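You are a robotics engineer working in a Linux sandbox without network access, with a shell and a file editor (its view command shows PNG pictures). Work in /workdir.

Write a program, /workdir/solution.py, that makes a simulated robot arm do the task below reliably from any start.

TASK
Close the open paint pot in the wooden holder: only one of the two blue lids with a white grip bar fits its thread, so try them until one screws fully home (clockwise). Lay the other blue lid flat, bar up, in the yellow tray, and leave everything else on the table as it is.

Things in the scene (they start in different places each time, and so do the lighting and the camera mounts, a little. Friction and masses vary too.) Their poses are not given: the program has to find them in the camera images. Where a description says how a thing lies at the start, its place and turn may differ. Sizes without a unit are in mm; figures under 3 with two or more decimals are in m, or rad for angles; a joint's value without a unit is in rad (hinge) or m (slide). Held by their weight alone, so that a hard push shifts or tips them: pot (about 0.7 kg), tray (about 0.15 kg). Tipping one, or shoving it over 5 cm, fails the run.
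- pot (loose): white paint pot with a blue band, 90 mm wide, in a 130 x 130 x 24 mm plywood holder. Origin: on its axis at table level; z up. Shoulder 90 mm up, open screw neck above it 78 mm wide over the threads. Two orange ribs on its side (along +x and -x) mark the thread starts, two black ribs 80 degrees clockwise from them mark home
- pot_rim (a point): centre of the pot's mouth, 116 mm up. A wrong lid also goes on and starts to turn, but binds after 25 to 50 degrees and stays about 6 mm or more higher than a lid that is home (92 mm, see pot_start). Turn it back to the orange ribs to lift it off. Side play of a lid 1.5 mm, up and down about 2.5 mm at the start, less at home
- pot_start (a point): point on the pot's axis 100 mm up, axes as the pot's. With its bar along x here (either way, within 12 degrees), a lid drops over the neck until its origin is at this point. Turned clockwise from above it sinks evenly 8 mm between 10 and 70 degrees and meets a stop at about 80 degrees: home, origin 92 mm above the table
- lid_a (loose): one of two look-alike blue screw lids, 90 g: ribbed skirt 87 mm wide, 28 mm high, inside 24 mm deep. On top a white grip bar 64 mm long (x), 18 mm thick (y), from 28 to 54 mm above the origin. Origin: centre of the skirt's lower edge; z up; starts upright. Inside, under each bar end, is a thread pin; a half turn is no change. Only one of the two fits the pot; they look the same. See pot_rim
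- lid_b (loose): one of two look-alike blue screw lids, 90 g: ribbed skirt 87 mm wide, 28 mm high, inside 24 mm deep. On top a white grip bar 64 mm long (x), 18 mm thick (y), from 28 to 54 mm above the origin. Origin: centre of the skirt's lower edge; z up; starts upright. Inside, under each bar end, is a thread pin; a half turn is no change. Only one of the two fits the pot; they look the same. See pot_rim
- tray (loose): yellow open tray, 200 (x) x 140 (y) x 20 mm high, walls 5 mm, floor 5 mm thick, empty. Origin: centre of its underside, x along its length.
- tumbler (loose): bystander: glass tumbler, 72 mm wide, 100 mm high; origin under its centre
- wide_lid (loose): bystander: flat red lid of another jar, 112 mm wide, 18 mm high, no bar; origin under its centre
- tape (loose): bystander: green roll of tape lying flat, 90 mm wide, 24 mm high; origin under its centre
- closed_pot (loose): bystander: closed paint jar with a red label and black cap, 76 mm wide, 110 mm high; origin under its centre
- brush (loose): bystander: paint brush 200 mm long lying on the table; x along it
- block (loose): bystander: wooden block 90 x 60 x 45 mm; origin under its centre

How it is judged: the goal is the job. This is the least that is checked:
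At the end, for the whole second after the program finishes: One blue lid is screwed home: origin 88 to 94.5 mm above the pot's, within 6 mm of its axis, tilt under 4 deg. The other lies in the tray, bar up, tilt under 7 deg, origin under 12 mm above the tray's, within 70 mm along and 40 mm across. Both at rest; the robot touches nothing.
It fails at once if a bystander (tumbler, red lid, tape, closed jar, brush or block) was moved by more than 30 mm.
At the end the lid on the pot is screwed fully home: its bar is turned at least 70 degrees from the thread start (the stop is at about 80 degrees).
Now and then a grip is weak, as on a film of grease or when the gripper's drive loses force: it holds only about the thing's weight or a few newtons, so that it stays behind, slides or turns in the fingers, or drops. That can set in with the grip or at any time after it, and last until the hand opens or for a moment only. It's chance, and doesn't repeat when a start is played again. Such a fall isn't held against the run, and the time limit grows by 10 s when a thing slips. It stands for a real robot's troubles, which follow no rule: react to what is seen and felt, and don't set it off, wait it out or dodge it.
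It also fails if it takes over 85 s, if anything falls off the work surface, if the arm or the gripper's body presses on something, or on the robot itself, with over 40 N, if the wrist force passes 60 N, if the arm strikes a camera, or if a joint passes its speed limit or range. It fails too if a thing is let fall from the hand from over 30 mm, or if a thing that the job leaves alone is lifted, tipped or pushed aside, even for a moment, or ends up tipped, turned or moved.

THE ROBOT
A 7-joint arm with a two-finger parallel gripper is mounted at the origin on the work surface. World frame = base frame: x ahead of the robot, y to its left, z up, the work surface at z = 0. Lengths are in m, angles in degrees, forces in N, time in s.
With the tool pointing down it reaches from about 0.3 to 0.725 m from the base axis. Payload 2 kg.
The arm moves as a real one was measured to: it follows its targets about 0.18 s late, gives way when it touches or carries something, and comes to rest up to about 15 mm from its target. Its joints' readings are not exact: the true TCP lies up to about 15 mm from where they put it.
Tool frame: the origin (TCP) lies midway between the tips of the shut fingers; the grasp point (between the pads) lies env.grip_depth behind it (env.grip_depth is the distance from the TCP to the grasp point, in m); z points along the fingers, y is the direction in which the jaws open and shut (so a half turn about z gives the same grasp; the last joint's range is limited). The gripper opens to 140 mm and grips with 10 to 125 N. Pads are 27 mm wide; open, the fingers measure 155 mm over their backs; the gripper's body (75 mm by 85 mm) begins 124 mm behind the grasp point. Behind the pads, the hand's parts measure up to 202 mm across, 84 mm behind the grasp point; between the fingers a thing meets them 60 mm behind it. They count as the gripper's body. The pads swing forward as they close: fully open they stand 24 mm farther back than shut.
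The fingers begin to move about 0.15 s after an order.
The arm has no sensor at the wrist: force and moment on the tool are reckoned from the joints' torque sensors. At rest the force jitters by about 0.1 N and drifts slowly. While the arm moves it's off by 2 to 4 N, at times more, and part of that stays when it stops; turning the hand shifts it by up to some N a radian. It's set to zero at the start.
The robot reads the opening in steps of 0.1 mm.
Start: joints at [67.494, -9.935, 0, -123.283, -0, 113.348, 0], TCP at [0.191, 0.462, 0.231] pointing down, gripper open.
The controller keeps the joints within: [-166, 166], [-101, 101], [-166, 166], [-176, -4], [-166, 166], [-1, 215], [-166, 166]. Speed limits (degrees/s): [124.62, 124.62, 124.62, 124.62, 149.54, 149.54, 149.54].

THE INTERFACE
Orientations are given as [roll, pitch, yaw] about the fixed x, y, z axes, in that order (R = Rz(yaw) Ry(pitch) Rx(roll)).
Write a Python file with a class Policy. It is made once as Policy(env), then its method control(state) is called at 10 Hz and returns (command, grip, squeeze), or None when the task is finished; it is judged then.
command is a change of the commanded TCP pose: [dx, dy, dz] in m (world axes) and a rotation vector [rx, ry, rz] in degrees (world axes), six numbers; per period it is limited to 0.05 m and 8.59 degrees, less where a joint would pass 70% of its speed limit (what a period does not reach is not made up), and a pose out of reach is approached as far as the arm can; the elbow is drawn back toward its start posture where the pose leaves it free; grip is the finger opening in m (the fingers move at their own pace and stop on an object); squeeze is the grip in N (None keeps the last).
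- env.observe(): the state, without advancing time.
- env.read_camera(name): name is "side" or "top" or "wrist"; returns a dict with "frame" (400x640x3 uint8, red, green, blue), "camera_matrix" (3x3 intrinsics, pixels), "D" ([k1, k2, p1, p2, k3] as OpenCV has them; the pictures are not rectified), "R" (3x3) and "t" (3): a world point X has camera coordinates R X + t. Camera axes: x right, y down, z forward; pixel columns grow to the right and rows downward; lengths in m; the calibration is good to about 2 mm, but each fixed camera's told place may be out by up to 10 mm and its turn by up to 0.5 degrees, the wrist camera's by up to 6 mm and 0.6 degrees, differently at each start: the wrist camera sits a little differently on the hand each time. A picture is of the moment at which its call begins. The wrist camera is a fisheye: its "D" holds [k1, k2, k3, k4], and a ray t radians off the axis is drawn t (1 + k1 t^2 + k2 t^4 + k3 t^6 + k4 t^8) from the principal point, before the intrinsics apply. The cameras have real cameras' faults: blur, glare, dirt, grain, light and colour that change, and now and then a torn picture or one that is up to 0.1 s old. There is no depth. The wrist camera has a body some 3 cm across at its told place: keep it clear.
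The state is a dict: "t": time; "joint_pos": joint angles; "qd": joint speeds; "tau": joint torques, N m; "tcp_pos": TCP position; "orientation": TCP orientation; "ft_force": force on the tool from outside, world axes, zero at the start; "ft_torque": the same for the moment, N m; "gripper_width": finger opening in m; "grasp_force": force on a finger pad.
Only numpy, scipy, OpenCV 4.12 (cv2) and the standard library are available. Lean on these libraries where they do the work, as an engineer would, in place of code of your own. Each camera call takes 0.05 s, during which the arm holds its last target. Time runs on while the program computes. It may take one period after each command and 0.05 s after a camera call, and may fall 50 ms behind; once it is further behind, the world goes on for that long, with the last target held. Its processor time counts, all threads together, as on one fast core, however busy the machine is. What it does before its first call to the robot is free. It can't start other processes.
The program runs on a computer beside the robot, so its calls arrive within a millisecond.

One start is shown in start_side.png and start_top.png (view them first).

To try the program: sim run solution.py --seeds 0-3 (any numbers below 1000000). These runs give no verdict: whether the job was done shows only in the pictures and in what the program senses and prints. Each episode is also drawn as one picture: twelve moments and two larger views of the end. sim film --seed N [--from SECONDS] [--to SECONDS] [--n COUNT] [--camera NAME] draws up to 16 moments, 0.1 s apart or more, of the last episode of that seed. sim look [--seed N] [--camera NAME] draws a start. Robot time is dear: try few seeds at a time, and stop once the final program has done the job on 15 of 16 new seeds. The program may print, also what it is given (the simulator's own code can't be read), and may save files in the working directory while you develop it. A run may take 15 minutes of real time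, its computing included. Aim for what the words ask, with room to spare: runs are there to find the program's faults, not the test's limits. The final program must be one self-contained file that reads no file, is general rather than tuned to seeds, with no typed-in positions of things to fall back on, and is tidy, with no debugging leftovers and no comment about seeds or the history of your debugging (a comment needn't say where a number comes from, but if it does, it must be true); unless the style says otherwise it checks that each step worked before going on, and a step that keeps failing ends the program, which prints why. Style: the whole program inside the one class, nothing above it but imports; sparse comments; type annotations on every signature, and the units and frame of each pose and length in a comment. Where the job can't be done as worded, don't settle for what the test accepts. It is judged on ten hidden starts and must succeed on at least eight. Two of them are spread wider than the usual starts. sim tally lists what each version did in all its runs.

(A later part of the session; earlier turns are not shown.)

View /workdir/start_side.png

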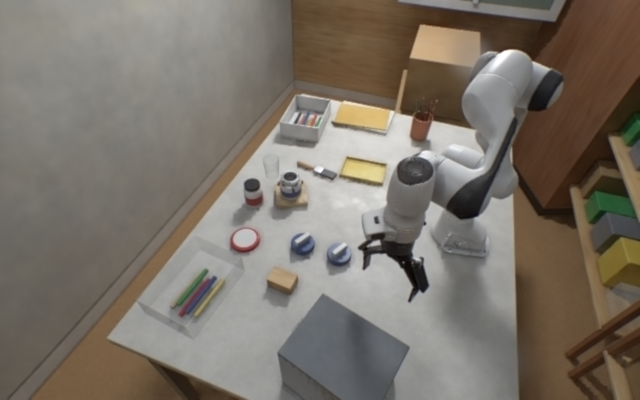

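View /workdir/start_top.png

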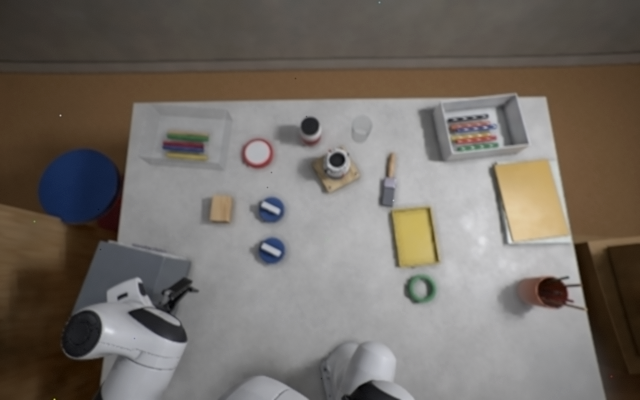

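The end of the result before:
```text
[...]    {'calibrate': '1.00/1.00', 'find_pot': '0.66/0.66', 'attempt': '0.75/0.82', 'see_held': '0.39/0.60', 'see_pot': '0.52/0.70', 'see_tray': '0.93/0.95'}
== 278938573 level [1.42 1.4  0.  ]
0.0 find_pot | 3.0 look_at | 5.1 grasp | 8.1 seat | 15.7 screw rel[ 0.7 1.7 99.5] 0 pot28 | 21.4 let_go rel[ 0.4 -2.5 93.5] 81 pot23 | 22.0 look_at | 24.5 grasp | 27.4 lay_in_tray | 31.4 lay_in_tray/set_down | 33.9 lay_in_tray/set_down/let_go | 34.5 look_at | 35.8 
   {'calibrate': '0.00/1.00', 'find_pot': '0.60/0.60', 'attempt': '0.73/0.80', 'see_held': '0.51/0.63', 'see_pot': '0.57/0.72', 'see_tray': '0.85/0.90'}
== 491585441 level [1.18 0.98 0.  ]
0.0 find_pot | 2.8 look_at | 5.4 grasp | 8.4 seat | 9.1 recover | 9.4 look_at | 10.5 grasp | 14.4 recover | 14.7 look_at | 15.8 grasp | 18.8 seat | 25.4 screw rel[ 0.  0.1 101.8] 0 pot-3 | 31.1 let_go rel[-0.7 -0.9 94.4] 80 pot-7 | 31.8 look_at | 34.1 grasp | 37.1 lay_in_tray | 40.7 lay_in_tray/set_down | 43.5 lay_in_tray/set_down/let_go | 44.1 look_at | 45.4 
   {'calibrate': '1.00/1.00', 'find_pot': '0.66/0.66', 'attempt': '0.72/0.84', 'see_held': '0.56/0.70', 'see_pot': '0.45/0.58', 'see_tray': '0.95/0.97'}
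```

```bash
cd /workdir; python3 show.py 491585441 t 7.8 15 | cut -c1-120;  python3 show.py 764545821 f 26 35 ; python3 show.py 074247607 t 6.8 13.6 4| cut -c1-120; python3 show.py 491585441 f 8 17; cp m.png a.png; python3 show.py 764545821 f 0 45 >/dev/null;  python3 -c "
import cv2,numpy as np
a,b=[cv2.imread(x+'.png') for x in 'am']
cv2.imwrite('m.png',cv2.resize(np.vstack([a[:1320],b]),None,fx=.6,fy=.6,interpolation=cv2.INTER_AREA))"
```

View /workdir/m.png

```text
 7.84 handle/grasp/s z32.8 e[-0.  1.4 -0.3] [-0.  0.2 -0.1] F[-4.  0.2 1.1] t7 0.45 w50.0 g0
 7.94 handle/grasp/w z32.2 e[-0.2 1. -1. ] [-0.  0.1 -0.1] F[-4.2 -0.  1.6] t7 0.41 w50.0 g0
 8.04 handle/grasp/w z32.0 e[-0.  0.8 -1.1] [-0.  0.1 -0.1] F[-4.3 0.1 1.7] t7 0.39 w50.0 g0
 8.14 handle/grasp/w z32.0 e[0.1 0.7 -1.1] [-0.  0.1 -0.1] F[-4.3 -0.  1.5] t7 0.40 w40.1 g0
 8.24 handle/grasp/w z33.0 e[1.4 1.8 -0.1] [0.2 -0.1 -0.1] F[-7.9 -2.9 16.5] t7 0.41 w16.0 g46
 8.34 handle/grasp/w z33.4 e[1.4 1.9 0.3] [0.2 -0.2 -0. ] F[-4.4 -1.  0. ] t7 0.38 w15.0 g70
 8.44 handle/try_on_ z33.3 e[1.1 1.6 -4.9] [0.2 -0.1 -0. ] F[-4.4 -1.2 3.2] t7 0.39 w15.0 g71
 8.59 handle/try_on_ z32.9 e[0.7  1.3 -18.7] [0.1 -0.1 -0. ] F[-4.2 -1.  2. ] t7 0.32 w17.8 g5
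 8.69 handle/try_on_ z33.2 e[0.9  1.4 -37.8] [0.2 -0.1 -0. ] F[-4.3 -1.2 -0.3] t7 0.27 w17.9 g3
 8.79 handle/try_on_ z36.0 e[0.6  0.9 -58. ] [0.1 -0.1 -0. ] F[-3.8 -0.9 -2.3] t7 0.28 w17.9 g3
 8.89 handle/try_on_ z45.4 e[-0.5 -0.8 -72.9] [-0.1 -0.1 -0. ] F[-4.4 -1.1 -4.3] t7 0.19 w17.8 g4
 8.99 handle/try_on_ z63.0 e[-0.6 -2. -78.4] [-0.3 -0.2 -0.1] F[-3.7 -1.8 -2.7] t7 0.06 w11.4 g0
 9.09 handle/recover z87.2 e[0. 0. 0.] [0. 0. 0.] F[-3.9 -0.4 -1.3] t7 0.05 w0.0 g0
 9.19 handle/recover z113.7 e[1.4 -0.4 26.5] [-0. -0.4 -0.1] F[-5.4 -0.7 0.9] t7 -0.13 w0.0 g0
 9.29 handle/recover z133.3 e[2.1 -0.9 46.1] [0.2 -0.8 -0.2] F[-4. -1.1 1.9] t7 -0.06 w10.0 g0
 9.39 handle/locate/ z140.4 e[1.1 -1.9 48.8] [0.2 -1. -0.2] F[-3.7 -1.8 1.1] t7 -0.10 w34.8 g0
 9.49 handle/locate/ z140.0 e[-0.5 -2.9 37. ] [0.1 -0.7 -0.2] F[-3.3 -1.7 1.3] t7 -0.14 w50.0 g0
 9.59 handle/locate/ z139.4 e[-2. -3.9 20.3] [-0.1 -0.5 -0.2] F[-3. -1.7 1.3] t7 -0.19 w59.9 g0
 9.69 handle/locate/ z141.5 e[-2.4 -4.3 3.9] [-0.3 -0.2 -0.2] F[-3.8 -1.8 0.4] t7 -0.27 w79.6 g0
 9.79 handle/locate/ z149.3 e[-1.1 -3.7 -6.9] [-0.5 -0. -0.3] F[-4.7 -1.7 -0.2] t7 -0.35 w80.0 g0
 9.89 handle/locate/ z163.2 e[1. -3. -9.1] [-0.6 0. -0.4] F[-4.2 -1.8 -1.6] t7 -0.45 w80.0 g0
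 9.99 handle/locate/ z181.7 e[2.6 -2.6 -2. ] [-0.6 -0.1 -0.6] F[-5. -0.5 -2.7] t7 -0.58 w80.0 g0
10.09 handle/locate/ z201.4 e[3.4 -2.7 13.3] [-0.4 -0.4 -0.7] F[-3.3 -1.1 -1.4] t7 -0.62 w80.0 g0
10.19 handle/locate/ z218.4 e[2.9 -2.6 30.3] [-0.7 -1. -0.8] F[-4. -0.7 -1. ] t7 -0.68 w80.0 g0
10.29 handle/locate/ z229.7 e[2.2 -2.8 41.7] [-0.5 -1. -0.7] F[-5. -1.3 0. ] t7 -0.67 w80.0 g0
10.39 handle/locate/ z234.1 e[1.3 -2.9 46.1] [-0.2 -0.7 -0.5] F[-5.3 -0.8 -0.7] t7 -0.68 w80.0 g0
10.49 handle/grasp/m z234.2 e[0.5 -3.4 50.9] [-0.1 -0.4 -0.3] F[-5.1 -0.8 -1.4] t7 -0.66 w80.0 g0
10.64 handle/grasp/m z233.8 e[-0.2 -3.1 63.1] [-0. -0.2 -0.2] F[-5.1 -1. -1.1] t7 -0.67 w80.0 g0
10.74 handle/grasp/m z232.2 e[-0.9 -2.6 79.5] [-0.1 -0. -0. ] F[-5.4 -0.6 -0.5] t7 -0.63 w80.0 g0
10.84 handle/grasp/m z227.7 e[-1.1 -2. 95.4] [-0.3 0.3 0.2] F[-5.7 -0.2 1.2] t7 -0.61 w80.0 g0
10.94 handle/grasp/m z217.2 e[0.2 -0.7 105.4] [-0.4 0.4 0.3] F[-5.2 -0.5 2.6] t7 -0.65 w80.0 g0
11.04 handle/grasp/m z200.0 e[1.3  0.2 106.1] [-0.3 0.4 0.4] F[-4.3 -0.3 2.4] t7 -0.56 w80.0 g0
11.14 handle/grasp/m z178.8 e[1.6 0.4 97.5] [-0.3 0.5 0.4] F[-4.2 0.5 1.3] t7 -0.43 w80.0 g0
11.24 handle/grasp/m z157.4 e[1.  0.2 80.9] [-0.3 0.5 0.5] F[-4.3 -0.1 1. ] t7 -0.34 w80.0 g0
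11.34 handle/grasp/w z139.2 e[0.1 -0.2 62.8] [-0.2 0.6 0.5] F[-5.3 -0.6 -0.3] t7 -0.29 w80.0 g0
11.44 handle/grasp/w z127.2 e[-0.6 -0.5 50.7] [-0.2 0.6 0.6] F[-4.4 -0.5 0.6] t7 -0.13 w80.0 g0
11.54 handle/grasp/w z122.0 e[-0.8 -0.5 45.6] [-0.1 0.6 0.6] F[-3.9 -0.7 1. ] t7 -0.06 w80.0 g0
11.64 handle/grasp/w z121.3 e[-0.1 0.1 44.9] [0. 0.4 0.6] F[-4.6 -0.9 1.6] t7 -0.05 w80.0 g0
11.74 handle/grasp/m z121.5 e[0.9 0.9 46.9] [0.2 0.2 0.6] F[-4.8 -0.6 1.2] t7 0.06 w80.0 g0
11.89 handle/grasp/m z121.1 e[1.2 1. 51.3] [0.2 0.1 0.6] F[-4.6 -1.  0.9] t7 0.13 w80.0 g0
11.99 handle/grasp/m z119.8 e[0.8 0.3 56.8] [0.2 0.1 0.5] F[-4.2 -0.8 1. ] t7 0.18 w70.1 g0
12.09 handle/grasp/m z117.2 e[-0.1 -0.6 61.9] [0.2 0.1 0.5] F[-4. -0.6 1.5] t7 0.27 w50.3 g0
12.19 handle/grasp/m z112.7 e[-0.7 -1.3 65.3] [0.3 0.1 0.5] F[-5. -1.6 1.9] t7 0.31 w50.0 g0
12.29 handle/grasp/m z106.4 e[-0.8 -1.5 65.8] [0.3 0.1 0.5] F[-5.6 -1.  1.1] t7 0.37 w50.0 g0
12.39 handle/grasp/m z98.7 e[-0.8 -1.3 62.9] [0.3 0.1 0.5] F[-6.1 -0.6 1.5] t7 0.37 w50.0 g0
12.49 handle/grasp/m z90.6 e[-1. -0.9 56.6] [0.3 0.2 0.4] F[-5.7 -0.9 0.9] t7 0.36 w50.0 g0
12.59 handle/grasp/s z83.4 e[-1.2 -0.3 49.4] [0.3 0.3 0.3] F[-5.4 -0.9 0.2] t7 0.43 w50.0 g0
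12.69 handle/grasp/s z78.2 e[-1.3 0.3 44.2] [0.2 0.4 0.2] F[-4.7 -0.6 0.3] t7 0.40 w50.0 g0
12.79 handle/grasp/s z75.5 e[-1.1 1. 41.5] [0.2 0.4 0.1] F[-4.5 -0.1 0.2] t7 0.44 w50.0 g0
12.89 handle/grasp/s z74.4 e[-0.7 1.7 40.4] [0.3 0.3 0. ] F[-4.5 -0.  0.7] t7 0.50 w50.0 g0
12.99 handle/grasp/s z73.9 e[-0.3 2. 39.9] [0.3 0.3 -0. ] F[-4.3 -0.2 0.8] t7 0.44 w50.0 g0
13.09 handle/grasp/s z73.3 e[-0.6 1.8 39.3] [0.4 0.3 -0.1] F[-4.4 -0.  0.9] t7 0.42 w50.0 g0
13.19 handle/grasp/s z72.4 e[-1.2 1.4 38.4] [0.4 0.3 -0.1] F[-3.6 -0.1 0.8] t7 0.47 w50.0 g0
13.29 handle/grasp/s z71.5 e[-1.7 1. 37.6] [0.3 0.3 -0.1] F[-3.4 -0.1 0.4] t7 0.48 w50.0 g0
13.39 handle/grasp/s z70.9 e[-1.9 0.9 36.9] [0.4 0.3 -0.1] F[-3.7 -0.2 0.5] t7 0.42 w50.0 g0
13.49 handle/grasp/s z70.2 e[-1.7 1.2 36.2] [0.4 0.3 -0.2] F[-3.8 -0.3 1. ] t7 0.40 w50.0 g0
13.59 handle/grasp/s z69.2 e[-1.4 1.4 35.2] [0.4 0.2 -0.2] F[-3.9 -0.2 0.5] t7 0.45 w50.0 g0
13.69 handle/grasp/s z68.1 e[-1.1 1.3 34.1] [0.3 0.2 -0.1] F[-4. -0.1 0.6] t7 0.50 w50.0 g0
13.79 handle/grasp/s z67.1 e[-0.9 1.1 33.1] [0.2 0.2 -0.1] F[-3.9 0.2 0.6] t7 0.46 w50.0 g0
13.89 handle/grasp/w z66.2 e[-0.6 0.8 32.2] [0.2 0.1 -0.1] F[-3.8 0.2 0.3] t7 0.40 w50.0 g0
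13.99 handle/grasp/w z65.4 e[-0.4 0.8 31.4] [0.1 0.1 -0.1] F[-3.8 0.3 0.5] t7 0.47 w50.0 g0
14.09 handle/grasp/w z64.7 e[-0.1 0.8 30.7] [0.1 0.1 -0.1] F[-3.4 0.2 0.4] t7 0.45 w40.1 g0
14.19 handle/grasp/w z63.9 e[-0.  0.8 29.9] [0.1 0.1 -0. ] F[-3.6 0.1 0.5] t7 0.36 w15.1 g0
14.29 handle/grasp/w z63.0 e[-0.1 0.6 29. ] [0.1 0.1 -0. ] F[-3.6 0.2 0.2] t7 0.41 w0.1 g0
14.39 handle/recover z62.0 e[0. 0. 0.] [0. 0. 0.] F[-2.8 0.1 0.4] t7 0.47 w0.0 g0
14.49 handle/recover z61.2 e[-0.1 -0.2 -0.9] [-0. -0. 0.] F[-2.9 0.2 0.1] t7 0.45 w0.0 g0
14.59 handle/recover z60.6 e[-0.2 -0.3 -1.5] [-0. -0. 0.] F[-2.7 0.2 -0.2] t7 0.46 w10.0 g0
14.69 handle/locate/ z60.5 e[-0.3 -0.3 -7. ] [-0. -0. 0.] F[-2.7 0.3 0.1] t7 0.45 w34.8 g0
14.79 handle/locate/ z60.4 e[-0.3 -0.3 -21.3] [-0. -0. 0.] F[-2.7 0.4 -0. ] t7 0.45 w50.0 g0
14.89 handle/locate/ z60.5 e[-0.3 -0.2 -41.4] [-0. -0. 0.] F[-2.7 0.5 -0.4] t7 0.43 w59.9 g0
14.99 handle/locate/ z63.1 e[0.3  0.5 -62. ] [0.1 -0.2 0. ] F[-3.4 -0.3 -2.7] t7 0.40 w79.6 g0
27.05 see_held  0.70 [ 0.2  0.3 34.3] [0.  0.  0.4]
29.00 attempt   0.82 [569.3 187.1   0.4] [ -0.  -0. 150.]
30.25 attempt   0.78 [569.1 189.3   0.9] [ -0.   -0.  150.6]
34.40 attempt   0.80 [569.2 188.1   0.7] [ -0.   -0.  150.4]
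 7.06 handle/grasp/m z189.5 e[-0.6 4.9 -0.1] [-0.2 0.1 0.9] F[-7. -5.3 -1.1] t7 -0.43 w80.0 g0
 7.51 handle/grasp/m z188.9 e[-1.6 2.6 5.6] [-0.3 -0.1 -8.8] F[-7. -3.7 -0.1] t7 -1.29 w80.0 g0
 7.91 handle/grasp/m z181.9 e[-2.1 -0.6 11.5] [-0.2 -0.3 -16.5] F[-6.8 -2.8 2. ] t7 -0.78 w80.0 g0
 8.31 handle/grasp/m z167.6 e[-1.2 -1. 14.5] [-0.2 -0.3 -21.3] F[-5.7 -4.2 1.4] t7 -0.65 w80.0 g0
 8.71 handle/grasp/m z147.2 e[0.1 -0.6 13.7] [-0.2 -0.1 -23.5] F[-4.1 -2.9 1.7] t7 -0.16 w80.0 g0
 9.11 handle/grasp/m z127.3 e[0.7 -2.1 13.3] [-0.1 -0.1 -23.4] F[-1.5 -2.8 1.3] t7 -0.15 w80.0 g0
 9.51 handle/grasp/m z107.4 e[0.4 -1.1 10.7] [0.  -0. -20.9] F[-1.1 -1.8 1.3] t7 -0.14 w80.0 g0
 9.91 handle/grasp/m z91.0 e[-0.3 0.2 7.2] [0.2  0.1 -15.9] F[-0.7 -0.3 1.6] t7 -0.36 w80.0 g0
10.31 handle/grasp/m z79.8 e[-0.2 0.4 2.4] [0.1 0. -8.3] F[0.6 1. 0.4] t7 -0.71 w80.0 g0
10.71 handle/grasp/w z76.5 e[-0.  0.3 -0.7] [0.1 0. -2.1] F[-0.4 2.  1.5] t7 -0.88 w80.0 g0
11.16 handle/grasp/m z76.4 e[0.2 -1. 12.2] [0.1 0. -0.8] F[-0.  1.7 1.4] t7 -0.84 w70.1 g0
11.56 handle/grasp/m z55.2 e[0.2 -3.6 17.5] [0.  0. -0.3] F[-0.3 1.4 2.7] t7 -0.74 w50.0 g0
11.96 handle/grasp/s z32.6 e[-0.2 0.2 -3.3] [0.1 0.2 0.2] F[-0.2 1.8 1.7] t7 -0.56 w50.0 g0
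12.36 handle/grasp/s z32.6 e[0.4 0. -3.4] [0. 0.1 0.2] F[-0.4 2.1 1.4] t7 -0.62 w50.0 g0
12.76 handle/grasp/s z33.2 e[0.7 0. -2.7] [-0. -0.  0.2] F[-0.1 2.4 0.8] t7 -0.55 w50.0 g0
13.16 handle/grasp/w z35.5 e[2.  0.1 -0.4] [0. -0.3 0.2] F[-0.8 2.9 -0.3] t7 -0.59 w40.1 g0
8.44 see_held  0.67 [ 0.1  0.2 31.2] [ 0.   0.  -0.1]
10.49 attempt   0.88 [359.7 287.8   1.5] [ -0.   -0.  139.8]
11.74 attempt   0.87 [358.8 288.7   1. ] [ -0.   -0.  139.9]
15.79 attempt   0.84 [359.4 288.4   1.5] [ -0.   -0.  139.6]
```

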